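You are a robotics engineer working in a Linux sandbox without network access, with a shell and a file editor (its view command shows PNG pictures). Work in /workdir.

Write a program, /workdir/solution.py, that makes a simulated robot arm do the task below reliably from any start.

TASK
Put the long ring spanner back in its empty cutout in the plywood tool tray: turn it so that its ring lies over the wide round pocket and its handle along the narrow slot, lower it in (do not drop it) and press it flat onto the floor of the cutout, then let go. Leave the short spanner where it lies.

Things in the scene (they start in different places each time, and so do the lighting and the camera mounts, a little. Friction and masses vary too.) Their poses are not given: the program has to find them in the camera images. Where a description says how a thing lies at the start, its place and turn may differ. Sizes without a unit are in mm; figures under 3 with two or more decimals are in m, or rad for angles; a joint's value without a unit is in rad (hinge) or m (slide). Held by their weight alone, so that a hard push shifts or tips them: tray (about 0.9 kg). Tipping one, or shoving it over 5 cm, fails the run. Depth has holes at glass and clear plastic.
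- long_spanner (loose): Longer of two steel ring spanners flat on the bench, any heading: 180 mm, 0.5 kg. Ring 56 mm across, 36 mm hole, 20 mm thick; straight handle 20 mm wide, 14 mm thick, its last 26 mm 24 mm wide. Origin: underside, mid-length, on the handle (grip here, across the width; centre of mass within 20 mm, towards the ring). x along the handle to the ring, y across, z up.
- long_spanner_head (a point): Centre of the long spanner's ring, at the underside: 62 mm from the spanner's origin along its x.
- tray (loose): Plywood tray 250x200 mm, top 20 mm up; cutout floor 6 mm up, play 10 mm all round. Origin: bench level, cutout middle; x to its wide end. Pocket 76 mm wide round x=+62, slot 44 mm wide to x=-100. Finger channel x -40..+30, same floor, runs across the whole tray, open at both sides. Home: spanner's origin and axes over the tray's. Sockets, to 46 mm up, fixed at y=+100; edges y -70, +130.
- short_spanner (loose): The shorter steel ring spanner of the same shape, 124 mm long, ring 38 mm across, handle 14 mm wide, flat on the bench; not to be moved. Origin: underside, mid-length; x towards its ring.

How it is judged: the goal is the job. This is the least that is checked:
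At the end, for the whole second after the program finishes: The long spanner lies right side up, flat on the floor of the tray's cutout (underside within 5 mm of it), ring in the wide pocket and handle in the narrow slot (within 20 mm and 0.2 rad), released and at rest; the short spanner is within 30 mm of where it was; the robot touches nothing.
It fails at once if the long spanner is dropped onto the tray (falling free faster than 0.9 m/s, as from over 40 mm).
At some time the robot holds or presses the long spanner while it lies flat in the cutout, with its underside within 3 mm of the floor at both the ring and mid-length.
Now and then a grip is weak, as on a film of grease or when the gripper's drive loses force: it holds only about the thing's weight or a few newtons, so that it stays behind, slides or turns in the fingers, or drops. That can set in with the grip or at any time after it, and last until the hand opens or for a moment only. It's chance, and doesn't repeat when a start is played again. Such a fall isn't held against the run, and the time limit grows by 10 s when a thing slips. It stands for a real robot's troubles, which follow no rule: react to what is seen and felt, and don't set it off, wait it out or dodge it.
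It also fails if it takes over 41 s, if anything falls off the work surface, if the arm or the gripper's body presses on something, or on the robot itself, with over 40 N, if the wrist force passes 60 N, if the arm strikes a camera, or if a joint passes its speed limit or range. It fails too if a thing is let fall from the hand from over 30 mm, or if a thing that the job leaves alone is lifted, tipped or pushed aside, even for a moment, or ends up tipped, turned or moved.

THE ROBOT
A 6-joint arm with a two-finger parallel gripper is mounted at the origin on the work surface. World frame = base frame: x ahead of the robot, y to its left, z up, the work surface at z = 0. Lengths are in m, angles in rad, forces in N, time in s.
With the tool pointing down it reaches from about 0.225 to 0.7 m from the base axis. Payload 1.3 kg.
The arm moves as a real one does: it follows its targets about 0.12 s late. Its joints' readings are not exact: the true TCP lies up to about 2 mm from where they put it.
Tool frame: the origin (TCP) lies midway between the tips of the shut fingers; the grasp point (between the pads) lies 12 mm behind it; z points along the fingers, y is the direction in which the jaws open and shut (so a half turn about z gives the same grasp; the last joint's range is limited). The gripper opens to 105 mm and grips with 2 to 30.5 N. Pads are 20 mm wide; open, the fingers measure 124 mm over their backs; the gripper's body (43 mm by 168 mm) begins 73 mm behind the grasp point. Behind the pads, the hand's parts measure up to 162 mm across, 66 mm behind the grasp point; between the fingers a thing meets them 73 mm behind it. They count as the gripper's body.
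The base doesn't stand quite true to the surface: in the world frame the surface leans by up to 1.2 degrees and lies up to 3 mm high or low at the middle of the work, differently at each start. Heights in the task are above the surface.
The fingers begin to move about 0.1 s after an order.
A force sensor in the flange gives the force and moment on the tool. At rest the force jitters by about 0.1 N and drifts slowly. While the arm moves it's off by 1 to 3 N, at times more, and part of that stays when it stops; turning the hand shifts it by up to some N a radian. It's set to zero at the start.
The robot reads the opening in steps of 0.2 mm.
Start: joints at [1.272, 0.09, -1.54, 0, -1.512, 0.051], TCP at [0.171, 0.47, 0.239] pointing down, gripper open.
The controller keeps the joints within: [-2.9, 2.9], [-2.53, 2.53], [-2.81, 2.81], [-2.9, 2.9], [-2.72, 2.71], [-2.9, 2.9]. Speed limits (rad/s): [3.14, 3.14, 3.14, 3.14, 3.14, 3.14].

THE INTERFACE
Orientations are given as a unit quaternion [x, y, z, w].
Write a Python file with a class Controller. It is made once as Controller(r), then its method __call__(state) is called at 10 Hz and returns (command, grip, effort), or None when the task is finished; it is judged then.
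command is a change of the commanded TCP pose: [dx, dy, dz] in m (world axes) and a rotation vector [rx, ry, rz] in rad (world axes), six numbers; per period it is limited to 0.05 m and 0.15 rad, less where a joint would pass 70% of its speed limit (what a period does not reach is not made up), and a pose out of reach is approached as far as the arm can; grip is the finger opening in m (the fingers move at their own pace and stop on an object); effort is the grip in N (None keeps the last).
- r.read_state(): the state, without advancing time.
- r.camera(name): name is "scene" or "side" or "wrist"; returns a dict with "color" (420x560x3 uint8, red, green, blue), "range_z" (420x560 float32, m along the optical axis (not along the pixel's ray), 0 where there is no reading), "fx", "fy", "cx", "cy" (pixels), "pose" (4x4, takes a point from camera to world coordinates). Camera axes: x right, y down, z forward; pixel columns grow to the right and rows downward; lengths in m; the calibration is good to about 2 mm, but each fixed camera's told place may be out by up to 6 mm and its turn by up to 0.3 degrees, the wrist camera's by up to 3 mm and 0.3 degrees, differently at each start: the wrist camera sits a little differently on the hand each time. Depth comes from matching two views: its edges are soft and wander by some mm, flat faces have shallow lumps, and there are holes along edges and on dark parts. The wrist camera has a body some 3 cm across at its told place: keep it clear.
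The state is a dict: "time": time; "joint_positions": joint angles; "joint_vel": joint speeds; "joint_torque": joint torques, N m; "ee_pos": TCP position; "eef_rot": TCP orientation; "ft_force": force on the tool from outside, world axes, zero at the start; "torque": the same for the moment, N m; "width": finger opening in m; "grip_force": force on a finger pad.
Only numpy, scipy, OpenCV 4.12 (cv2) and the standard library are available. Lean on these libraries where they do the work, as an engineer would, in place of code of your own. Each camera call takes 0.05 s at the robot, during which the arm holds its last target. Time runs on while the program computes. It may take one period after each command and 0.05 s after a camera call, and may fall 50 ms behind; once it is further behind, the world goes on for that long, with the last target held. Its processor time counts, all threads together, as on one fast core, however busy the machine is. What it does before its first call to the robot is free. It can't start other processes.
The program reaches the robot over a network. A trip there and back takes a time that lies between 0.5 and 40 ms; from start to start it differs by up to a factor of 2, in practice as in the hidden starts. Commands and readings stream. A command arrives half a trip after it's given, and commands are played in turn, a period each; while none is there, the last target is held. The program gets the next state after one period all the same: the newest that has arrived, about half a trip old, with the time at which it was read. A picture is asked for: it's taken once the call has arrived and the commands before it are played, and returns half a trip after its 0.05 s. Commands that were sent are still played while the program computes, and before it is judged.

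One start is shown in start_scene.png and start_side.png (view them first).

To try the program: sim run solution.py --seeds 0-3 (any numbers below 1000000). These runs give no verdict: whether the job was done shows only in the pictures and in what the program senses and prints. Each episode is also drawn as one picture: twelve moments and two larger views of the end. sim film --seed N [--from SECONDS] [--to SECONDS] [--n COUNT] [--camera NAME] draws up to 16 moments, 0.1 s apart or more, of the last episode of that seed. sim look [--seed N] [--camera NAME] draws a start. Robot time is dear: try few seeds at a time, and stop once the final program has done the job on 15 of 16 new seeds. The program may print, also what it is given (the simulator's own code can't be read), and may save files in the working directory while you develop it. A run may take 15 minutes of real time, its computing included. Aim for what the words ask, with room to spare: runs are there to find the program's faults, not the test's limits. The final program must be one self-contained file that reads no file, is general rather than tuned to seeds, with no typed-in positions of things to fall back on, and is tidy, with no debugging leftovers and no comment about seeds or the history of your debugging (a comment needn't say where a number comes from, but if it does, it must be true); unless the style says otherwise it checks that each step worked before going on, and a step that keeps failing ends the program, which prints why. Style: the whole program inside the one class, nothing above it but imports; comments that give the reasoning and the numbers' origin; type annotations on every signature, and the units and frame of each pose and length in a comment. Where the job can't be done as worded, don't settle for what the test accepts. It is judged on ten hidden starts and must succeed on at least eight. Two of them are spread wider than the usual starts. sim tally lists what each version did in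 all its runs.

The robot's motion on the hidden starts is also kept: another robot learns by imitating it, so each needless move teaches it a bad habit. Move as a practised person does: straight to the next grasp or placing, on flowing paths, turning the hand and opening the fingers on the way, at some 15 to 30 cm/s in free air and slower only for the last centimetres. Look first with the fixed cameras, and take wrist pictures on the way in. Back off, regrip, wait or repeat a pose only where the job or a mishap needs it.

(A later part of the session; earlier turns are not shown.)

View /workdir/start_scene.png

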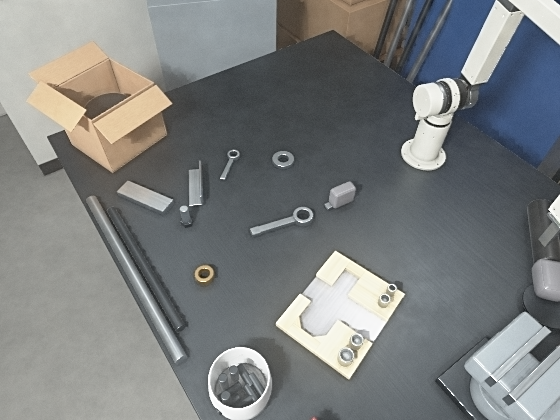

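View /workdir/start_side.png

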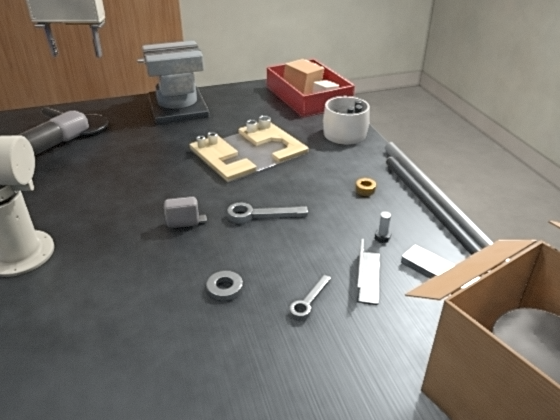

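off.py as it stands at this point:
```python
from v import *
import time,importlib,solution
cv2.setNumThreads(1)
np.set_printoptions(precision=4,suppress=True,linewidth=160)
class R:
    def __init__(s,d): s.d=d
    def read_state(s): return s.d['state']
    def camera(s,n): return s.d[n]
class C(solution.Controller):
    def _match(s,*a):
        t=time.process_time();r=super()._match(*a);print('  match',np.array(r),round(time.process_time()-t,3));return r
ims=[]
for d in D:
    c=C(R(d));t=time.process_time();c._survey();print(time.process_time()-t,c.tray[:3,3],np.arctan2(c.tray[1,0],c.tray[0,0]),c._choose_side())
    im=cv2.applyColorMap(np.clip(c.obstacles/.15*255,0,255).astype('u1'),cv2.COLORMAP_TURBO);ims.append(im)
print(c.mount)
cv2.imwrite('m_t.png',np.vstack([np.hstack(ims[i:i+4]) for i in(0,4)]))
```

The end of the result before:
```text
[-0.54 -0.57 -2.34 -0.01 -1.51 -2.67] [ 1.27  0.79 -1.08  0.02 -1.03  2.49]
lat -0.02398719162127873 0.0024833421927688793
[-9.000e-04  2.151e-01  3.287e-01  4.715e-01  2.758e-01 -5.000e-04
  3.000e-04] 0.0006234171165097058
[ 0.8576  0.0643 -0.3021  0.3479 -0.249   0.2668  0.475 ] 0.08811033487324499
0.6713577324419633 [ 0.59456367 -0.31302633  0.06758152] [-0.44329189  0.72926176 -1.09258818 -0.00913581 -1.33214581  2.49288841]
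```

```bash
cd /workdir; cat > solution.py <<'E'
from typing import Any, Callable, Generator, Optional

import cv2
import numpy as np
from scipy.optimize import least_squares
from scipy.spatial.transform import Rotation


class Controller:
    """Puts the long ring spanner into its cutout in the tray.

    The fixed cameras give a height map in which spanner and tray are found by shape.
    Wrist pictures taken on the way in refine both, by fitting solid models to the depth.
    The spanner is lowered until the wrist feels the floor, pressed, checked and let go.

    Units are m, rad, N and s. A "pose" is a 4x4 matrix from a thing's own frame (as the
    task defines it) to the world frame, unless said otherwise. A "stance" is a TCP pose
    as [x, y, z, yaw, tilt about x, tilt about y] in world axes; its yaw is not wrapped,
    so it also tells how far the last joint is wound. A "height" is above the bench.
    """

    Steps = Generator[None, None, Any]  # a part of the job; yields once per period
    Solid = Callable[[np.ndarray], np.ndarray]  # own-frame points -> signed distance, m

    class Mishap(Exception):
        """A step did not work, but the job can be taken up again."""

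    class Failure(Exception):
        """The job cannot go on."""

    # Sizes from the task, m, in each thing's own frame.
    HANDLE_WIDTH = 0.020
    HANDLE_TOP = 0.014
    RING_X = 0.062
    TRAY_TOP = 0.020
    TRAY_FLOOR = 0.006

    # Grasp.
    GRIP_X = 0.008  # m along the spanner; its stated shape balances at +11 mm
    TIP_HEIGHT = 0.002  # m, fingertips over the underside; the arm stops about 1.5 mm higher
    OPENING = 0.040  # m; 10 mm spare on each side, yet hardly wider outside than the ring
    FINGER_THICKNESS = 0.0095  # m, (124 - 105) / 2 mm
    EFFORT = 30.0  # N, about the most the gripper gives: steel takes no harm
    PRESS_FORCE = 11.0  # N rise at the wrist: the spanner's 5 N weight, and 6 N of pressing

    # Motion.
    PERIOD = 0.1  # s
    SPEED = 0.28  # m/s in free air
    TURN_RATE = 1.35  # rad/s; the interface allows 1.5
    JOINT_RATE = 1.9  # rad/s; the controller cuts commands short at 70% of 3.14
    WRIST_RANGE = 2.87  # rad, just inside the last joint's 2.9
    SIDE_OFFSET = 0.025  # m from the arm's plane to the base axis, from the start pose
    NEAREST = 0.28  # m, paths bow round the base at this radius (the arm's limit is 0.225)
    LOOK_HEIGHT = 0.11  # m, TCP height from which the wrist camera sees the whole spanner
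    CLEARANCE = 0.03  # m between the carried spanner and what it passes over
    MAX_TILT = 0.35  # rad; tilted further, the pads' corners would reach the support first
    UP = np.array([0.0, 0.0, 1.0, 0.0, 0.0, 0.0])  # stance change of 1 m upward

    # Height maps: rows along world x, columns along world y, covering the arm's reach.
    CELL = 0.004  # m
    MAP_CORNER = np.array([-0.10, -0.80])  # m, world x and y of cell (0, 0)
    MAP_SHAPE = (240, 400)

    GRASPS = 5  # about as many as the time allows

    def __init__(self, r: Any) -> None:
        self.robot = r
        self.state = r.read_state()
        self.stance = self._stance_of(self._tcp())  # as commanded so far
        self.plan = np.zeros((0, 6))  # stance changes for the coming periods
        self.grip = float(self.state["width"])  # m, commanded opening
        self.holding = False
        self.bench = np.zeros(3)  # the surface is z = bench @ [x, y, 1], world frame
        self.scenery = np.zeros(self.MAP_SHAPE)  # m, mean heights without the long spanner
        self.obstacles = np.zeros(self.MAP_SHAPE, np.float32)  # m, the same, highest points
        self.tray = np.eye(4)  # pose
        self.spanner = np.eye(4)  # pose, as last seen lying
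        self.in_hand = np.eye(4)  # pose of the held spanner in the tool frame
        # Pose of the wrist camera in the tool frame, read while the arm stands still.
        self.mount = np.linalg.inv(self._tcp()) @ r.camera("wrist")["pose"]
        self.job = self._job()

    def __call__(self, state: dict) -> Optional[tuple[np.ndarray, float, float]]:
        """Advance the job, then send the next period of the plan."""
        self.state = state
        try:
            next(self.job)
        except StopIteration:
            return None
        except self.Failure as failure:
            print(f"Giving up: {failure}.")
            return None
        before = self.stance
        self.stance = before + self.plan[:1].sum(axis=0)
        self.plan = self.plan[1:]
        turn = self._pose_of(self.stance)[:3, :3] @ self._pose_of(before)[:3, :3].T
        command = np.r_[self.stance[:3] - before[:3], Rotation.from_matrix(turn).as_rotvec()]
        return command, self.grip, self.EFFORT

    # ------------------------------------------------------------------ the job

    def _job(self) -> Steps:
        """Pick, place and check; after a mishap, find the spanner again and go on from there."""
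        self._survey()
        lost = False
        for _ in range(self.GRASPS):
            try:
                if lost:
                    yield from self._find_again()
                    lost = False
                side, reaches_home = self._choose_side()
                yield from self._pick(side)
                if reaches_home:
                    yield from self._place()
                    print("Done: the spanner lies flat in its cutout.")
                    return
                yield from self._set_down_turned()
            except self.Mishap as mishap:
                print(f"At {self.state['time']:.1f} s: {mishap}.")
                lost = True
        yield from self._withdraw()
        raise self.Failure(f"the spanner is not in its cutout after {self.GRASPS} grasps")

    def _pick(self, side: int) -> Steps:
        """Go to the spanner, measure it on the way in, and grip its handle."""
        hover = self._stance_of(self.spanner @ self._grasp(self.GRIP_X, side))
        hover[2] = self._bench_z(hover) + self.LOOK_HEIGHT
        hover[3] = self._reachable_yaw(hover)
        self.grip = self.OPENING
        self._travel(hover)
        yield from self._run(until_left=2)

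        points, _ = self._wrist_view()
        self._level_bench(points)
        if np.linalg.norm(self.spanner[:2, 3] - self.tray[:2, 3]) < 0.15:
            self._fit_tray(points, self.spanner)
        self._fit_lying_spanner(points)
        hold = self._grasp(self._free_grip_x(points), side)
        grasp = self._stance_of(self.spanner @ hold, near_yaw=hover[3])
        grasp[3] = self._reachable_yaw(grasp)
        # Briskly until the fingertips are level with the handle's top, then slowly.
        self._descend_to(grasp + 0.012 * self.UP)
        yield from self._run(until_left=2)
        self._stroke(grasp - self._goal(), periods=5)
        yield from self._land_fingers()
        yield from self._close()
        # The jaws centre and square the handle; how high it sits was set by the arm.
        self.in_hand = np.linalg.inv(hold)
        self.in_hand[2, 3] = (np.linalg.inv(self._tcp()) @ self.spanner)[2, 3]

    def _place(self) -> Steps:
        """Carry the spanner over the cutout, press it in, let go and check the result."""
        # A spanner that slipped straight into the cutout needs only the pressing.
        seated = self._is_seated(self.spanner)
        if not seated:
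            yield from self._carry(self._home())
        for tries_left in (2, 1, 0):
            if not seated:
                self._look_at_load()
                yield from self._lower(self._home())
            yield from self._press()
            seated = self._is_seated(self._look_at_load())
            if seated:
                break
            if not tries_left:
                raise self.Mishap("the spanner will not seat in this grip")
            print("The spanner is not flat in the cutout: raising it to aim again.")
            self._stroke(self.CLEARANCE * self.UP, periods=6)
            yield from self._run()

        yield from self._withdraw()
        points, _ = self._wrist_view()
        self.spanner = self._home()
        self._fit_tray(points, self.spanner)
        self._fit_lying_spanner(points)
        if not self._is_seated(self.spanner):
            raise self.Mishap("the spanner did not stay in the cutout")

    def _set_down_turned(self) -> Steps:
        """Turn the spanner on the bench, when neither way of gripping it reaches the cutout."""
        print("The wrist cannot turn that far in one go: setting the spanner down to regrip.")
        spot = self._free_spot()
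        yield from self._carry(spot)
        self._look_at_load()
        yield from self._lower(spot)
        yield from self._press()
        self.spanner = spot
        yield from self._withdraw()

    def _find_again(self) -> Steps:
        """Clear the view and look for the spanner in what now stands out from the scenery."""
        yield from self._withdraw()
        self._search_spanner(self._fixed_view()[0])

    # ------------------------------------------------------------------ moves

    def _land_fingers(self) -> Steps:
        """Play out the descent to the grasp, stopping if the fingers meet something."""
        free_air = self.state["ft_force"][2]
        while len(self.plan):
            yield
            if self.state["ft_force"][2] - free_air > 6.0:  # N, twice the error in motion
                self.plan = np.zeros((0, 6))
                self._stroke((self.state["ee_pos"][2] - self.stance[2]) * self.UP, periods=1)
                yield
                return

    def _close(self) -> Steps:
        """Shut the fingers and check that they hold the handle firmly."""
        self.grip = 0.0
        for _ in range(8):  # shutting takes 3 periods
            yield
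            if self.state["grip_force"] > 0.8 * self.EFFORT:
                break
        else:
            raise self.Mishap(f"the grip came to only {self.state['grip_force']:.0f} N")
        if abs(self.state["width"] - self.HANDLE_WIDTH) > 0.005:
            raise self.Mishap(f"the fingers shut to {self.state['width']:.3f} m, not on the handle")
        self.holding = True

    def _carry(self, target: np.ndarray) -> Steps:
        """Lift the spanner and swing it to above the pose `target`, in one arc."""
        over = self._stance_for(target)
        height = self.CLEARANCE + max(
            self.TRAY_TOP, self._height(self._tcp()),
            *(self._height_to_pass(self._pose_of(s)) for s in self._path(self.stance, over)))
        over[2] = self._bench_z(over) + height
        self._stroke((self._bench_z(self.stance) + height - self.stance[2]) * self.UP, periods=7)
        self._travel(over, delay=4)  # by then two thirds of the lift are done
        yield from self._run(until_left=3)

    def _lower(self, target: np.ndarray) -> Steps:
        """Bring the held spanner to just above the pose `target`."""
        stance = self._stance_for(target)
        ends = np.array([[-0.09, 0, 0, 1], [0.09, 0, 0, 1]]).T  # spanner frame
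        lowest = (np.linalg.inv(target) @ self._pose_of(stance) @ self.in_hand @ ends)[2].min()
        # 5 mm covers the errors of the depth and of the arm; the rest is done by feel.
        self._descend_to(stance + (0.005 - lowest) * self.UP)
        yield from self._run(until_left=1)

    def _press(self) -> Steps:
        """Creep down until the support carries the spanner and is pressed by it."""
        # The sensor's zero moves as the hand turns, so only the rise from here on counts.
        free_air = self.state["ft_force"][2]
        for _ in range(60):
            force = self.state["ft_force"][2] - free_air
            if force > self.PRESS_FORCE:
                yield
                return
            # The arm gives about 4 N per mm and answers two periods late: small steps in contact.
            self._stroke((-0.0015 if force < 3.0 else -0.0005) * self.UP, periods=1)
            yield from self._run()
        raise self.Failure("felt no support under the spanner")

    def _withdraw(self) -> Steps:
        """Open the fingers and go straight up to where the cameras see past the hand."""
        if self.holding:
            # Give back the arm's spring from pressing, or the freed fingers would dip.
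            self._stroke(0.002 * self.UP, periods=1)
        self.holding = False
        self.grip = self.OPENING
        for _ in range(10):
            if self.state["width"] > self.HANDLE_WIDTH + 0.008:
                break
            yield
        rise = self._bench_z(self.stance) + self.LOOK_HEIGHT - self._goal()[2]
        if rise > 0.005:
            self._stroke(rise * self.UP, periods=8)
        yield from self._run()

    def _run(self, until_left: int = 0) -> Steps:
        """Play the plan until `until_left` periods remain; brake if the spanner is lost."""
        while len(self.plan) > until_left:
            yield
            if self.holding and self.state["width"] < self.HANDLE_WIDTH - 0.005:
                self.holding = False
                self.plan = np.outer([0.6, 0.3], self.plan[:1].sum(axis=0))
                self.plan[:, 2] = np.maximum(self.plan[:, 2], 0)  # never down onto it
                raise self.Mishap("the spanner slipped out of the fingers")

    # ------------------------------------------------------------------ paths
    # Strokes overlap in time and add up, which rounds the corners between them.

    def _goal(self) -> np.ndarray:
        """The stance at which the present plan ends."""
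        return self.stance + self.plan.sum(axis=0)

    def _add(self, changes: np.ndarray, delay: int) -> None:
        """Lay per-period stance changes over the plan, starting `delay` periods from now."""
        missing = max(0, delay + len(changes) - len(self.plan))
        self.plan = np.pad(self.plan, ((0, missing), (0, 0)))
        self.plan[delay:delay + len(changes)] += changes

    def _stroke(self, change: np.ndarray, periods: int, delay: int = 0) -> None:
        """A short straight stance change with a bell-shaped speed."""
        bell = np.hanning(periods + 2)[1:-1]
        self._add(np.outer(bell / bell.sum(), change), delay)

    def _descend_to(self, target: np.ndarray) -> None:
        """Go down to the stance `target`, finishing the aim well before the height."""
        change = target - self._goal()
        down = change * self.UP
        aim = change - down
        # A bell peaks at twice its mean speed.
        seconds = 2 * max(np.linalg.norm(aim[:3]) / self.SPEED, np.linalg.norm(aim[3:]) / self.TURN_RATE)
        periods = max(4, int(np.ceil(seconds / self.PERIOD)))
        self._stroke(aim, periods)
        self._stroke(down, periods=8, delay=periods - 4)

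    def _path(self, start: np.ndarray, end: np.ndarray) -> np.ndarray:
        """Stances along a straight line, bowed outward if it would pass close to the base."""
        share = np.linspace(0, 1, 41)
        path = start + np.outer(share, end - start)
        radius = np.hypot(path[:, 0], path[:, 1])
        bow = max(0.0, min(self.NEAREST, radius[0], radius[-1]) - radius.min())
        path[:, :2] *= (1 + bow * np.sin(np.pi * share) / radius)[:, None]
        return path

    def _travel(self, target: np.ndarray, delay: int = 0) -> None:
        """A long move to the stance `target`, as fast as the tightest limit allows."""
        path = self._path(self._goal(), target)
        steps = np.diff(path, axis=0)
        last_joint = np.array([self._base_angle(s) - s[3] for s in path])
        seconds = len(steps) * max(
            np.linalg.norm(steps[:, :3], axis=1).max() / self.SPEED,
            np.linalg.norm(steps[:, 3:], axis=1).max() / self.TURN_RATE,
            np.abs(np.diff(last_joint)).max() / self.JOINT_RATE)
        # Steady speed with ramps of 0.6 s: gentle enough not to strain the grip.
        speed = np.convolve(np.ones(int(seconds / self.PERIOD) + 1), np.hanning(8)[1:-1])
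        done = np.r_[0, np.cumsum(speed)] / speed.sum() * len(steps)
        stances = np.column_stack([np.interp(done, np.arange(len(path)), p) for p in path.T])
        self._add(np.diff(stances, axis=0), delay)

    # ------------------------------------------------------------------ choices

    def _choose_side(self) -> tuple[int, bool]:
        """The way round to grip (+1: tool x to the ring), and whether that grip gets home.

        The last joint covers less than a full turn, so a side must suit both ends of the carry.
        """
        options = []
        for side in (1, -1):
            hold = self._grasp(self.GRIP_X, side)
            pick, place = self._stance_of(self.spanner @ hold), self._stance_of(self._home() @ hold)
            turning = abs(pick[3] - self.stance[3]) + abs(place[3] - pick[3])
            options.append((not self._can_take(pick), not self._can_take(place), turning, side))
        _, cannot_place, _, side = min(options)
        return side, not cannot_place

    def _can_take(self, stance: np.ndarray) -> bool:
        """Whether the wrist can turn to this stance and its camera has room there."""
        # 0.02 rad short moves the spanner's ends by under 2 mm, of the 10 mm play.
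        return (abs(self._reachable_yaw(stance) - stance[3]) < 0.02
                and self._height_for_camera(self._pose_of(stance)) < 0)

    def _free_grip_x(self, points: np.ndarray) -> float:
        """The spanner x nearest the balance at which both fingers have room among world points."""
        x, y, z = self._into(self.spanner, points).T
        finger_middle = (self.OPENING + self.FINGER_THICKNESS) / 2
        in_the_way = (np.abs(np.abs(y) - finger_middle) < self.FINGER_THICKNESS / 2 + 0.003) & (z > 0.006)
        places = self.GRIP_X + np.array([0, -0.006, 0.006, -0.012, -0.018, -0.024])
        # 14 mm is half a pad and a margin; up to 5 points are only noise.
        blocked = [max(5, np.sum(in_the_way & (np.abs(x - place) < 0.014))) for place in places]
        return float(places[np.argmin(blocked)])

    def _free_spot(self) -> np.ndarray:
        """A nearby pose on bare bench, turned so that a grip with tool x to the ring works."""
        heading = np.arctan2(self.spanner[1, 0], self.spanner[0, 0])
        options = []
        for offset in (np.indices((17, 17)).reshape(2, -1).T - 8) * 0.025:
            place = self.spanner[:2, 3] + offset
            for last_joint in (2.4, -2.4, 1.8, -1.8):  # rad at the next grasp, well in range
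                turned = self._base_angle(place) - last_joint
                effort = np.linalg.norm(offset) + 0.1 * np.arccos(np.cos(turned - heading))
                if 0.32 < np.linalg.norm(place) < 0.66:
                    options.append((effort, *place, turned))
        for _, x, y, turned in sorted(options):
            pose = self._on_bench(x, y, turned)
            # The spanner's outline and some 20 mm round it; the map's lumps stay under 6 mm.
            if self._tallest(self.scenery, pose, 0.115, 0.05) < 0.006:
                return pose
        raise self.Failure("there is no clear place on the bench to turn the spanner")

    def _is_seated(self, spanner: np.ndarray) -> bool:
        """Whether a spanner at this pose lies flat on the floor of the cutout."""
        offset = np.linalg.inv(self._home()) @ spanner
        middle, ring = offset[:3, 3], offset[:3] @ [self.RING_X, 0, 0, 1]
        # The 10 mm play allows no more than this shift and turn; the 3 mm is the task's.
        return bool(np.hypot(*middle[:2]) < 0.015 and offset[0, 0] > np.cos(0.15)
                    and max(middle[2], ring[2]) < 0.003)

    def _height_to_pass(self, tcp: np.ndarray) -> float:
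        """TCP height at which spanner, gripper body or camera would graze something at this pose."""
        # Half sizes are the parts' own plus about 20 mm; the body starts 78 mm above the TCP.
        return max(self._tallest(self.obstacles, tcp @ self.in_hand, 0.11, 0.045),
                   self._tallest(self.obstacles, tcp, 0.04, 0.10) - 0.078,
                   self._height_for_camera(tcp))

    def _height_for_camera(self, tcp: np.ndarray) -> float:
        """TCP height at which the wrist camera, 3 cm across, would graze something at this pose."""
        camera = tcp @ self._pose(np.eye(3), self.mount[:3, 3])
        return self._tallest(self.obstacles, camera, 0.03, 0.03) - (camera[2, 3] - 0.02 - tcp[2, 3])

    def _tallest(self, heights: np.ndarray, pose: np.ndarray, half_x: float, half_y: float) -> float:
        """The greatest of a map's heights under a rectangle round `pose`, along its axes."""
        local = np.mgrid[-half_x:half_x:self.CELL, -half_y:half_y:self.CELL].reshape(2, -1).T
        cells, inside = self._cells(local @ pose[:2, :2].T + pose[:2, 3])
        return float(heights[tuple(cells[inside].T)].max(initial=0))

    # ------------------------------------------------------------------ fixed cameras

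    def _survey(self) -> None:
        """Measure the bench and what stands on it; find the tray and the spanner."""
        points, self.bench = self._fixed_view()
        x, y, heading, misfit = self._match(self._height_map(points), self._tray_distance, 0.18, 2)
        if misfit > 0.5:
            raise self.Failure("the tray is not to be seen")
        raised = self._raised(points)
        self.tray, _ = self._fit(raised, self._tray_distance, self._on_bench(x, y, heading), flat=True)
        self._search_spanner(points)

        self.scenery = np.nan_to_num(self._height_map(points))
        cells, inside = self._cells(points)
        np.maximum.at(self.obstacles, tuple(cells[inside].T), points[inside, 2].astype(np.float32))
        self.obstacles = cv2.medianBlur(self.obstacles, 3)  # drops lone stray points
        grid = np.indices(self.MAP_SHAPE).reshape(2, -1).T * self.CELL + self.MAP_CORNER
        mid_handle = np.c_[grid, self._bench_z(grid.T) + self.HANDLE_TOP / 2]
        own = self._spanner_distance(self._into(self.spanner, mid_handle)) < 0.012  # with its blur
        self.scenery.flat[own] = self.obstacles.flat[own] = 0

    def _search_spanner(self, points: np.ndarray) -> None:
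        """Find the long spanner among points (x, y, height) that stand above the scenery."""
        heights = self._height_map(points)
        x, y, heading, misfit = self._match(heights - self.scenery, self._spanner_distance, 0.105, 1)
        if misfit > 0.6:
            raise self.Failure("the long spanner is not to be seen")
        pose = self._on_bench(x, y, heading)
        # After a fall it may lie on something: the handle's top tells how high and how steep.
        along = np.linspace(-0.08, 0.02, 11)
        filled = np.nan_to_num(heights)
        tops = [self._tallest(filled, pose @ self._pose(np.eye(3), [a, 0, 0]), 0.006, 0.010) for a in along]
        slope, lift = np.polyfit(along, np.array(tops) - self.HANDLE_TOP, 1)
        flat = max(lift + slope * along[[0, -1]]) < 0.005
        if not flat:
            pose = pose @ self._pose(Rotation.from_rotvec([0, -np.arctan(slope), 0]).as_matrix(), [0, 0, lift])
        self.spanner, _ = self._fit(self._loose(self._raised(points)), self._spanner_distance, pose, flat=True)

    def _match(self, heights: np.ndarray, solid: Solid, reach: float,
               stride: int) -> tuple[float, float, float, float]:
        """Best world x, y and heading for a solid in a height map, and its misfit.

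        The misfit is 0 for a perfect match and 1 for bare bench. The template spans `reach`
        round the solid's origin, and every `stride`-th cell of the map is used.
        """
        cell = self.CELL * stride
        half = int(reach / cell)
        plan_view = (np.indices((2 * half + 1,) * 2).reshape(2, -1).T - half) * cell
        slices = np.array([solid(np.c_[plan_view, np.full(len(plan_view), z)])
                           for z in np.arange(0.001, 0.02, 0.002)])  # both solids are 20 mm tall
        model = (0.002 * (slices < 0).sum(axis=0)).reshape(2 * half + 1, -1).astype(np.float32)
        model = cv2.GaussianBlur(model, (0, 0), 0.004 / cell)  # as soft as the depth's edges
        # Only the thing and a 12 mm rim count, so that neighbours do not spoil the match.
        rim = (slices[0] < 0.012).reshape(model.shape).astype(np.float32)
        image = np.clip(np.nan_to_num(heights[::stride, ::stride]), -0.003, 0.024).astype(np.float32)
        radius = np.hypot(*(np.indices(image.shape) * cell + self.MAP_CORNER[:, None, None]))
        out_of_reach = (radius < 0.2) | (radius > 0.78)
        best = (np.inf, 0.0, 0.0, 0.0)
        for degrees in range(0, 360, 8):
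            turn = cv2.getRotationMatrix2D((half, half), degrees, 1)
            shape, mask = (cv2.warpAffine(a, turn, a.shape) for a in (model * rim, rim))
            # The masked sum of squared differences, multiplied out into two correlations.
            misfit = 1 + (cv2.filter2D(image ** 2, -1, mask) - 2 * cv2.filter2D(image, -1, shape)) / np.sum(shape ** 2)
            misfit[out_of_reach] = np.inf
            value, _, (column, row), _ = cv2.minMaxLoc(misfit)
            best = min(best, (value, *(self.MAP_CORNER + cell * np.array([row, column])), np.radians(degrees)))
        return best[1], best[2], best[3], best[0]

    def _fixed_view(self) -> tuple[np.ndarray, np.ndarray]:
        """Both fixed cameras' points as world (x, y, height), and the mean bench plane.

        Each camera is levelled on the bench as it sees it, which takes out its height error.
        """
        clouds, planes = [], []
        for name in ("scene", "side"):
            points = self._cloud(self.robot.camera(name), 1)
            sample = points[::13]
            sample = sample[(sample[:, 0] > 0) & (np.hypot(sample[:, 0], sample[:, 1]) < 0.8)]
            basis = np.c_[sample[:, :2], np.ones(len(sample))]
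            plane = np.zeros(3)
            for band in (0.03, 0.012, 0.007, 0.004, 0.004):  # m; closes in on the bare surface
                near = np.abs(basis @ plane - sample[:, 2]) < band
                plane = np.linalg.lstsq(basis[near], sample[near, 2], rcond=None)[0]
            points[:, 2] -= points[:, :2] @ plane[:2] + plane[2]
            clouds.append(points)
            planes.append(plane)
        points = np.vstack(clouds)
        # Leave out the floor, and the arm: all of it but the base is above the fingertips.
        keep = (points[:, 2] > -0.015) & (points[:, 2] < self._height(self._tcp()) - 0.025)
        return points[keep], np.mean(planes, axis=0)

    def _raised(self, points: np.ndarray) -> np.ndarray:
        """World points for those of (x, y, height) that stand clear of the bench's lumps."""
        raised = points[points[:, 2] > 0.008]
        raised[:, 2] += self._bench_z(raised.T)
        return raised

    def _height_map(self, points: np.ndarray) -> np.ndarray:
        """Mean height per cell of points given as (x, y, height); NaN where nothing was seen."""
        cells, inside = self._cells(points)
        index = np.ravel_multi_index(cells[inside].T, self.MAP_SHAPE)
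        total, count = (
            cv2.GaussianBlur(np.bincount(index, w, np.prod(self.MAP_SHAPE)).reshape(self.MAP_SHAPE), (0, 0), 0.6)
            for w in (points[inside, 2], np.ones(len(index))))
        return total / np.where(count > 0.02, count, np.nan)

    def _cells(self, points: np.ndarray) -> tuple[np.ndarray, np.ndarray]:
        """Map cell (row, column) of each world point, and whether it is on the map."""
        cells = np.rint((points[:, :2] - self.MAP_CORNER) / self.CELL).astype(int)
        return cells, np.all((cells >= 0) & (cells < self.MAP_SHAPE), axis=1)

    @staticmethod
    def _cloud(picture: dict, stride: int) -> np.ndarray:
        """World points from every `stride`-th pixel of a picture."""
        depth = picture["range_z"][::stride, ::stride]
        rows, columns = np.nonzero(depth)
        z = depth[rows, columns]
        local = np.c_[(columns * stride - picture["cx"]) / picture["fx"] * z,
                      (rows * stride - picture["cy"]) / picture["fy"] * z, z]
        return local @ picture["pose"][:3, :3].T + picture["pose"][:3, 3]

    # ------------------------------------------------------------------ wrist camera

    def _wrist_view(self) -> tuple[np.ndarray, np.ndarray]:
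        """World points from the wrist camera without the fingers, and the TCP pose at that moment."""
        picture = self.robot.camera("wrist")
        points = self._cloud(picture, 3)
        tcp = picture["pose"] @ np.linalg.inv(self.mount)
        x, _, z = self._into(tcp, points).T
        # The hand lies behind the TCP, within 25 mm of the tool's y-z plane.
        return points[(np.abs(x) > 0.025) | (z > 0.005)], tcp

    def _level_bench(self, points: np.ndarray) -> None:
        """Shift the bench plane, and what lies on it, to where the wrist camera sees it.

        The fixed cameras can be 10 mm out in height, too much for a handle 14 mm thick.
        """
        points = points[self._tray_distance(self._into(self.tray, points)) > 0.02]
        heights = points[:, 2] - self._bench_z(points.T)
        counts, edges = np.histogram(heights, np.arange(-0.016, 0.017, 0.002))
        if counts.max() < 1000:
            return  # the tray fills the picture
        shift = np.median(heights[np.abs(heights - edges[np.argmax(counts)] - 0.001) < 0.003])
        self.bench[2] += shift
        self.tray[2, 3] += shift
        self.spanner[2, 3] += shift

    def _loose(self, points: np.ndarray) -> np.ndarray:
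        """The world points that belong neither to the bench nor to the tray."""
        points = points[points[:, 2] - self._bench_z(points.T) > 0.007]
        return points[self._tray_distance(self._into(self.tray, points)) > 0.005]

    def _fit_lying_spanner(self, points: np.ndarray) -> None:
        """Refine the pose of the spanner where it lies, from the wrist camera's world points."""
        pose, support = self._fit(self._loose(points), self._spanner_distance, self.spanner, flat=False)
        if support < 250:  # in full view it gives about 1000
            raise self.Mishap("the spanner is not where it was expected")
        level = self._on_bench(pose[0, 3], pose[1, 3], np.arctan2(pose[1, 0], pose[0, 0]))
        if pose[:3, 2] @ level[:3, 2] > np.cos(0.05):
            # So small a tilt is the depth's lumps: the bench's plane is known better.
            pose[:3, :3] = level[:3, :3]
        self.spanner = pose

    def _fit_tray(self, points: np.ndarray, spanner: np.ndarray) -> None:
        """Refine the tray's pose from the wrist camera's world points, apart from the spanner's."""
        points = points[points[:, 2] - self._bench_z(points.T) > 0.0035]
        points = points[self._spanner_distance(self._into(spanner, points)) > 0.008]
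        pose, support = self._fit(points, self._tray_distance, self.tray, flat=True)
        if support > 2500:  # a quarter of a full view; less does not pin it down
            self.tray = pose

    def _look_at_load(self) -> np.ndarray:
        """Measure the held spanner and the tray in one picture. Returns the spanner's pose.

        Seen together, their offset is free of the errors of the camera's mount and the joints.
        """
        points, tcp = self._wrist_view()
        loose = self._loose(points)
        loose = loose[np.abs(self._into(tcp, loose)[:, 1]) < 0.035]
        # In a weak grip it can have swung about the jaws' axis: start from the best such swing.
        guesses = [tcp @ self._pose(Rotation.from_rotvec([0, swing, 0]).as_matrix(), np.zeros(3)) @ self.in_hand
                   for swing in np.arange(-12, 13) * 0.1]
        guess = max(guesses, key=lambda g: np.sum(np.abs(self._spanner_distance(self._into(g, loose[::4]))) < 0.004))
        pose, support = self._fit(loose, self._spanner_distance, guess, flat=False)
        if support > 250:
            self.in_hand = np.linalg.inv(tcp) @ pose
        else:
            print("The held spanner is hardly to be seen: going by its last known place in the hand.")
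        self._fit_tray(points, tcp @ self.in_hand)
        return tcp @ self.in_hand

    def _fit(self, points: np.ndarray, solid: Solid, guess: np.ndarray, flat: bool) -> tuple[np.ndarray, int]:
        """Fit a solid to world points near the pose `guess`; `flat` keeps its tilt.

        Returns the pose and the number of points within 2 mm of the fitted surface.
        """
        free = [0, 1, 2, 5] if flat else [0, 1, 2, 3, 4, 5]

        def nudge(values: np.ndarray) -> np.ndarray:
            twist = np.zeros(6)
            twist[free] = values
            # A turn is counted as its arc at 0.1 m, so that all unknowns are lengths.
            return self._pose(Rotation.from_rotvec(twist[3:] / 0.1).as_matrix(), twist[:3])

        pose = guess
        for band in (0.015, 0.005):  # m; first the guess's error, then the depth's
            local = self._into(pose, points)
            local = local[np.abs(solid(local)) < band]
            if len(local) < 30:
                return guess, 0
            local = local[::len(local) // 1500 + 1]
            # The weak pull towards the guess holds any direction the view leaves open.
            result = least_squares(
                lambda v: np.r_[solid(self._into(nudge(v), local)), 0.3 * v], np.zeros(len(free)),
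                loss="soft_l1", f_scale=band / 5, x_scale=0.005, max_nfev=10, ftol=1e-3)
            pose = pose @ nudge(result.x)
        return pose, int(np.sum(np.abs(solid(self._into(pose, points))) < 0.002))

    # ------------------------------------------------------------------ shapes

    @staticmethod
    def _box(u: np.ndarray, v: np.ndarray) -> np.ndarray:
        """Signed distance to the overlap of two regions that meet squarely, from each one's."""
        return np.hypot(np.maximum(u, 0), np.maximum(v, 0)) + np.minimum(np.maximum(u, v), 0)

    def _spanner_distance(self, points: np.ndarray) -> np.ndarray:
        """Signed distance to the long spanner, for points in its frame (the task's sizes)."""
        x, y, z = points.T
        ring = np.abs(np.hypot(x - self.RING_X, y) - 0.023) - 0.005
        shank = self._box(np.abs(x + 0.025) - 0.065, np.abs(y) - self.HANDLE_WIDTH / 2)
        butt = self._box(np.abs(x + 0.077) - 0.013, np.abs(y) - 0.012)
        return np.minimum(self._box(ring, np.abs(z - 0.010) - 0.010),
                          self._box(np.minimum(shank, butt), np.abs(z - 0.007) - 0.007))

    def _tray_distance(self, points: np.ndarray) -> np.ndarray:
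        """Signed distance to the tray less its sockets, for points in its frame (the task's sizes)."""
        x, y, z = points.T
        outline = self._box(np.abs(x) - 0.125, np.abs(y - 0.030) - 0.100)
        pocket = np.hypot(x - self.RING_X, y) - 0.038
        slot = self._box(np.abs(x + 0.025) - 0.075, np.abs(y) - 0.022)
        channel = np.abs(x + 0.005) - 0.035
        wood = np.maximum(outline, -np.minimum(np.minimum(pocket, slot), channel))
        return np.minimum(self._box(wood, z - self.TRAY_TOP), self._box(outline, z - self.TRAY_FLOOR))

    # ------------------------------------------------------------------ frames

    @staticmethod
    def _pose(rotation: np.ndarray, position: Any) -> np.ndarray:
        """A pose from a 3x3 rotation and a position."""
        pose = np.eye(4)
        pose[:3, :3], pose[:3, 3] = rotation, position
        return pose

    @staticmethod
    def _into(pose: np.ndarray, points: np.ndarray) -> np.ndarray:
        """Points expressed in the frame of `pose`."""
        return (points - pose[:3, 3]) @ pose[:3, :3]

    def _tcp(self) -> np.ndarray:
        """The measured TCP pose."""
        return self._pose(Rotation.from_quat(self.state["eef_rot"]).as_matrix(), self.state["ee_pos"])

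    def _bench_z(self, place: np.ndarray) -> Any:
        """World z of the bench under world x = place[0], y = place[1]."""
        return self.bench[0] * place[0] + self.bench[1] * place[1] + self.bench[2]

    def _height(self, pose: np.ndarray) -> float:
        """Height of a pose's origin."""
        return float(pose[2, 3] - self._bench_z(pose[:3, 3]))

    def _on_bench(self, x: float, y: float, heading: float) -> np.ndarray:
        """Pose of a thing lying flat on the bench at world x, y."""
        lean = Rotation.from_rotvec([self.bench[1], -self.bench[0], 0])
        rotation = (lean * Rotation.from_rotvec([0, 0, heading])).as_matrix()
        return self._pose(rotation, [x, y, self._bench_z(np.array([x, y]))])

    def _home(self) -> np.ndarray:
        """Pose of the spanner when it is in its cutout."""
        return self.tray @ self._pose(np.eye(3), [0, 0, self.TRAY_FLOOR])

    def _grasp(self, x: float, side: int) -> np.ndarray:
        """TCP pose in the spanner's frame for a grip at `x`; side +1 has tool x to the ring."""
        return self._pose(np.diag([side, -side, -1.0]), [x, 0, self.TIP_HEIGHT])

    def _base_angle(self, place: np.ndarray) -> float:
        """The first joint's angle with the TCP over world x = place[0], y = place[1]."""
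        return float(np.arctan2(place[1], place[0]) + np.arcsin(self.SIDE_OFFSET / np.hypot(place[0], place[1])))

    def _reachable_yaw(self, stance: np.ndarray) -> float:
        """The stance's yaw, held to the wrist's range (pointing down, joint 6 = joint 1 - yaw)."""
        # A tilt turns joint 6 by up to cot(joint 5) times as much: 0.65 where the arm works.
        span = self.WRIST_RANGE - 0.65 * np.linalg.norm(stance[4:])
        base = self._base_angle(stance)
        return float(np.clip(stance[3], base - span, base + span))

    def _stance_for(self, target: np.ndarray) -> np.ndarray:
        """The stance that brings the held spanner to the pose `target`, as far as the wrist can.

        A swing in the fingers beyond the hand's tilt is left for the pressing to flatten.
        """
        stance = self._stance_of(target @ np.linalg.inv(self.in_hand))
        stance[4:] *= self.MAX_TILT / max(self.MAX_TILT, np.linalg.norm(stance[4:]))
        stance[3] = self._reachable_yaw(stance)
        return stance

    def _pose_of(self, stance: np.ndarray) -> np.ndarray:
        """The TCP pose of a stance."""
        rotation = Rotation.from_rotvec([*stance[4:], 0]) * Rotation.from_rotvec([0, 0, stance[3]])
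        return self._pose(rotation.as_matrix() @ np.diag([1.0, -1.0, -1.0]), stance[:3])

    def _stance_of(self, pose: np.ndarray, near_yaw: Optional[float] = None) -> np.ndarray:
        """The stance of a TCP pose, with its yaw nearest `near_yaw` or else least wound."""
        upright = pose[:3, :3] @ np.diag([1.0, -1.0, -1.0])
        tilt = Rotation.align_vectors([upright[:, 2]], [[0, 0, 1]])[0]
        ahead = tilt.inv().apply(upright[:, 0])
        centre = self._base_angle(pose[:3, 3]) if near_yaw is None else near_yaw
        yaw = centre + (np.arctan2(ahead[1], ahead[0]) - centre + np.pi) % (2 * np.pi) - np.pi
        return np.r_[pose[:3, 3], yaw, tilt.as_rotvec()[:2]]
E
cat >> off.py <<'E'
for d in D:
    c=solution.Controller(R(d));c._survey();t=time.process_time();s=c._free_spot()
    print('spot',s[:2,3]-c.spanner[:2,3],np.arccos(s[:3,0]@c.spanner[:3,0]).round(2),round(time.process_time()-t,3),'h',c._height(c.spanner),c.spanner[:3,2], 'cam',c._height_for_camera(c.spanner@c._grasp(0,1)),c._height_for_camera(c.spanner@c._grasp(0,-1)))
E
OMP_NUM_THREADS=1 python3 off.py | grep -v match; cat solution.py harness.py > dev.py; sim run dev.py --seeds 2-7
```

```text
0.7434989 [ 0.4286  0.2403 -0.0001] 0.4091423734480345 (1, True)
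0.71866553 [0.5561 0.1321 0.0056] -0.2493107252436243 (-1, True)
0.7550554130000002 [0.5404 0.2697 0.0026] -0.17835827662333378 (-1, True)
0.8038433499999997 [ 0.5642  0.2224 -0.0044] 0.1531733431389728 (1, True)
0.7596057459999996 [0.6219 0.0879 0.0043] -0.1861497480291543 (-1, True)
0.7094960389999994 [0.6043 0.2071 0.0081] -0.04832973722451381 (-1, True)
0.7460450190000003 [0.4885 0.2752 0.0055] 0.024848740055319334 (-1, True)
0.6950891659999998 [0.4824 0.3239 0.0074] -0.09125191170033875 (1, True)
[[-0.0005 -0.9494 -0.3141  0.0853]
 [ 1.     -0.0005  0.      0.0067]
 [-0.0002 -0.3141  0.9494 -0.1444]
 [ 0.      0.      0.      1.    ]]
spot [-0.025  0.05 ] 0.15 0.013 h -0.0010629785402394053 [0.0178 0.0001 0.9998] cam -0.12022370331786345 -0.11599603412042979
spot [0.025 0.025] 0.55 0.013 h -0.0013201086225229563 [ 0.0051 -0.0143  0.9999] cam -0.11433791269047552 -0.11676238389727701
spot [0.    0.025] 0.81 0.015 h -0.0007710156417500974 [-0.006  -0.0176  0.9998] cam -0.1062069035365712 -0.12103362132616621
spot [0.025 0.05 ] 0.02 0.017 h -0.000641603321107095 [-0.0205 -0.0026  0.9998] cam -0.11632450531285747 -0.12269770984211695
spot [-0.025  0.   ] 0.33 0.015 h -0.0008877381130876034 [0.0138 0.0015 0.9999] cam -0.11941192310696497 -0.12080705042131294
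spot [0. 0.] 0.13 0.01 h -0.00042813108918911854 [ 0.0012 -0.0179  0.9998] cam -0.11986956360329748 -0.12076165403936392
spot [0. 0.] 0.65 0.01 h -0.0015432891859736206 [ 0.0116 -0.0035  0.9999] cam -0.11561722140516695 -0.11867923627742308
spot [-0.05  0.  ] 0.27 0.019 h 3.533612549767688e-05 [-0.0078 -0.0167  0.9998] cam -0.11918657578321162 -0.11802431481690862
seed 2: ran (12.58 s, 0.51 s of it while the program computed)
  peaks (forces smoothed over 0.04 s; joint_speed as a share of its limit): {'wrist_N': 7.41, 'joint_speed': 0.29}
  printed:
    match [0.54   0.264  6.1436 0.06  ]
    0.05 fit tray moved [-1.06   4.961  0.358 -0.037  0.     0.   ] (4232,) 0.048s
    match [ 0.548  -0.328   4.8869  0.1374]
    0.05 fit span moved [ 0.8   -1.014 -0.702 -0.038  0.     0.   ] (978,) 0.036s
    4.27 fit span moved [ 9.72  -4.785  0.864 -0.027 -0.005 -0.003] (1045,) 0.016s
    5.72 seated False [ 110.81  -598.232   -6.195   -1.285    0.       0.   ]
    8.53 fit span moved [-0.154  0.732  0.381 -0.004 -0.006  0.009] (1697,) 0.008s
    8.53 fit tray moved [ 5.081 -3.493 -1.902 -0.001  0.    -0.   ] (11987,) 0.012s
    10.18 fit span moved [ 0.041 -0.009  0.032 -0.     0.001 -0.01 ] (1745,) 0.010s
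    10.18 fit tray moved [-0.845 -1.146  0.101 -0.009  0.    -0.   ] (12742,) 0.016s
    10.18 seated True [ 2.594  2.945 -0.137  0.009 -0.    -0.007]
    11.23 fit tray moved [ 0.542  0.453 -0.384  0.     0.    -0.   ] (8878,) 0.008s
    11.23 fit span moved [ 2.796  3.635 -0.599  0.015 -0.     0.004] (1277,) 0.016s
    11.23 seated True [ 2.255  3.181 -0.215  0.015  0.    -0.   ]
    Done: the spanner lies flat in its cutout.
    logs/544_264.pkl max q6 2.487
seed 3: ran (12.24 s, 0.53 s of it while the program computed)
  peaks (forces smoothed over 0.04 s; joint_speed as a share of its limit): {'wrist_N': 8.74, 'joint_speed': 0.26}
  printed:
    match [0.564  0.224  0.1396 0.0435]
    0.06 fit tray moved [ 0.897 -0.867 -0.     0.02   0.     0.   ] (4032,) 0.044s
    match [ 0.484  -0.304   4.0492  0.0804]
    0.06 fit span moved [ 0.16   1.292 -1.3    0.016  0.     0.   ] (964,) 0.040s
    4.10 fit span moved [ 1.751 -2.259  1.261  0.02   0.003 -0.   ] (1132,) 0.012s
    5.57 seated False [-165.756 -508.364   -6.039   -2.357    0.       0.   ]
    8.17 fit span moved [ 0.14  -0.783 -0.061  0.003  0.003  0.004] (1882,) 0.016s
    8.17 fit tray moved [ 1.805 -0.089  1.746  0.005  0.     0.   ] (10410,) 0.016s
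    9.82 fit span moved [-0.043  0.438  0.116 -0.005  0.006  0.006] (1936,) 0.016s
    9.82 fit tray moved [-0.215 -0.626 -0.115 -0.004  0.     0.   ] (11740,) 0.016s
    9.82 seated True [ 2.241  1.523 -0.181  0.    -0.001  0.007]
    10.88 fit tray moved [ 0.332  0.105  0.031 -0.002  0.     0.   ] (9102,) 0.012s
    10.88 fit span moved [ 2.211  1.626 -0.194  0.001  0.001  0.004] (1250,) 0.015s
    10.88 seated True [ 1.876  1.526 -0.225  0.003  0.    -0.   ]
    Done: the spanner lies flat in its cutout.
    logs/567_223.pkl max q6 1.665
seed 4: ran (12.66 s, 0.56 s of it while the program computed)
  peaks (forces smoothed over 0.04 s; joint_speed as a share of its limit): {'wrist_N': 9.44, 'joint_speed': 0.29}
  printed:
    match [0.62   0.088  6.1436 0.0704]
    0.06 fit tray moved [ 2.105  0.323  0.712 -0.044  0.     0.   ] (4016,) 0.044s
    match [ 0.536  -0.392   3.6303  0.1156]
    0.06 fit span moved [ 4.336  1.713 -0.668 -0.027  0.     0.   ] (998,) 0.044s
    4.42 fit span moved [-0.862  3.696  0.757 -0.014  0.001  0.005] (985,) 0.016s
    5.88 seated False [   3.698 -494.162   -6.623   -2.511    0.       0.   ]
    8.38 fit span moved [ 0.309  0.291 -0.038  0.004  0.     0.007] (1767,) 0.014s
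    8.38 fit tray moved [ 1.466 -1.288 -1.436  0.004  0.     0.   ] (12308,) 0.014s
    10.24 fit span moved [ 0.1   -0.28   0.04  -0.014 -0.    -0.008] (1827,) 0.012s
    10.24 fit tray moved [-0.217 -1.404 -0.105 -0.023  0.     0.   ] (11674,) 0.012s
    10.24 seated True [ 2.589  2.487  0.198  0.009 -0.004 -0.007]
    11.30 fit tray moved [-0.183  3.967  0.03   0.017  0.     0.   ] (9289,) 0.017s
    11.30 fit span moved [ 2.491  6.568  0.18   0.024 -0.005  0.002] (1259,) 0.012s
    11.30 seated True [2.719 2.554 0.15  0.007 0.    0.   ]
    Done: the spanner lies flat in its cutout.
    logs/623_89.pkl max q6 2.78
seed 5: ran (12.0 s, 0.53 s of it while the program computed)
  peaks (forces smoothed over 0.04 s; joint_speed as a share of its limit): {'wrist_N': 7.96, 'joint_speed': 0.34}
  printed:
    match [0.604  0.208  0.     0.0704]
    0.05 fit tray moved [ 0.491 -0.705 -0.208 -0.043  0.     0.   ] (3993,) 0.036s
    match [ 0.468  -0.192   3.351   0.1629]
    0.05 fit span moved [ 1.214 -0.195 -0.771  0.061  0.     0.   ] (869,) 0.032s
    3.68 fit span moved [-4.853 -0.326  0.8    0.004  0.003  0.003] (1013,) 0.012s
    5.14 seated False [-116.036 -403.129   -5.763   -2.825    0.       0.   ]
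    7.84 fit span moved [ 0.55   1.453 -0.184  0.006  0.     0.012] (1761,) 0.012s
    7.84 fit tray moved [-2.176  4.919 -0.213  0.     0.     0.   ] (12627,) 0.012s
    9.59 fit span moved [ 0.158 -0.03   0.103 -0.002  0.001 -0.003] (1824,) 0.008s
    9.59 fit tray moved [-0.053 -1.861 -0.162 -0.017  0.     0.   ] (11647,) 0.015s
    9.59 seated True [ 2.21   3.121  0.05   0.016 -0.001 -0.001]
    10.64 fit tray moved [-0.583  0.613  0.118  0.009  0.     0.   ] (9256,) 0.012s
    10.64 fit span moved [ 2.398  3.13   0.077  0.011 -0.001  0.004] (1291,) 0.020s
    10.64 seated True [ 3.004  2.491 -0.041  0.003  0.     0.   ]
    Done: the spanner lies flat in its cutout.
    logs/602_211.pkl max q6 2.728
seed 6: ran (12.11 s, 0.49 s of it while the program computed)
  peaks (forces smoothed over 0.04 s; joint_speed as a share of its limit): {'wrist_N': 9.22, 'joint_speed': 0.34}
  printed:
    match [0.484  0.272  0.     0.0672]
    0.06 fit tray moved [3.235 3.373 0.802 0.021 0.    0.   ] (4111,) 0.048s
    match [ 0.572  -0.084   3.2114  0.153 ]
    0.06 fit span moved [-1.115 -0.949 -1.181 -0.075  0.     0.   ] (704,) 0.044s
    3.46 fit span moved [ 3.382  2.667  1.017 -0.02  -0.001 -0.005] (1101,) 0.012s
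    4.92 seated False [  74.874 -362.645   -6.966    3.096    0.       0.   ]
    7.92 fit span moved [ 0.965  1.449 -0.185  0.005 -0.002  0.011] (1700,) 0.016s
    7.92 fit tray moved [-3.067  1.637 -0.816 -0.002  0.    -0.   ] (12874,) 0.016s
    9.68 fit span moved [ 0.034  0.052  0.27   0.002  0.001 -0.008] (1757,) 0.012s
    9.68 fit tray moved [-0.545 -0.937 -0.049 -0.011  0.     0.   ] (12018,) 0.012s
    9.68 seated True [ 2.681  2.638  0.078  0.014 -0.002 -0.005]
    10.74 fit tray moved [0.305 0.351 0.17  0.008 0.    0.   ] (9455,) 0.012s
    10.74 fit span moved [ 2.721  2.886  0.058  0.004 -0.     0.001] (1289,) 0.016s
    10.74 seated True [ 2.437  2.515 -0.112 -0.005  0.     0.   ]
    Done: the spanner lies flat in its cutout.
    logs/484_276.pkl max q6 2.601
seed 7: ran (12.01 s, 0.51 s of it while the program computed)
  peaks (forces smoothed over 0.04 s; joint_speed as a share of its limit): {'wrist_N': 8.24, 'joint_speed': 0.36}
  printed:
    match [0.484  0.32   6.1436 0.0764]
    0.06 fit tray moved [-2.089  3.092  0.596  0.045  0.     0.   ] (4579,) 0.044s
    match [ 0.44   -0.244   0.9774  0.1463]
    0.06 fit span moved [ 1.884 -1.208 -0.689  0.058  0.     0.   ] (795,) 0.028s
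    3.77 fit span moved [-2.28  -4.868  0.835  0.016  0.005 -0.005] (910,) 0.016s
    5.23 seated False [  16.909 -571.958   -6.448    1.146    0.       0.   ]
    7.93 fit span moved [ 0.394  0.257 -0.071 -0.006  0.003 -0.006] (1859,) 0.012s
    7.93 fit tray moved [ 7.54  -0.901 -0.77   0.007  0.    -0.   ] (9759,) 0.008s
    9.59 fit span moved [-0.074  0.072  0.051 -0.001  0.004 -0.003] (1951,) 0.012s
    9.59 fit tray moved [ 0.753 -1.354  0.275  0.004  0.     0.   ] (11770,) 0.016s
    9.59 seated True [ 0.644  2.905 -0.179 -0.004 -0.001  0.   ]
    10.65 fit tray moved [ 0.047  0.92  -0.223  0.002  0.     0.   ] (9111,) 0.012s
    10.65 fit span moved [ 0.541  2.609 -0.284  0.001 -0.    -0.   ] (1236,) 0.016s
    10.65 seated True [ 0.498  1.688 -0.061 -0.001  0.     0.   ]
    Done: the spanner lies flat in its cutout.
    logs/491_321.pkl max q6 1.516
seed 2 drawn, picture: /workdir/pics/film_16_2.png
seed 3 drawn, picture: /workdir/pics/film_16_3.png
seed 4 drawn, picture: /workdir/pics/film_16_4.png
seed 5 drawn, picture: /workdir/pics/film_16_5.png
seed 6 drawn, picture: /workdir/pics/film_16_6.png
seed 7 drawn, picture: /workdir/pics/film_16_7.png
6 run
```

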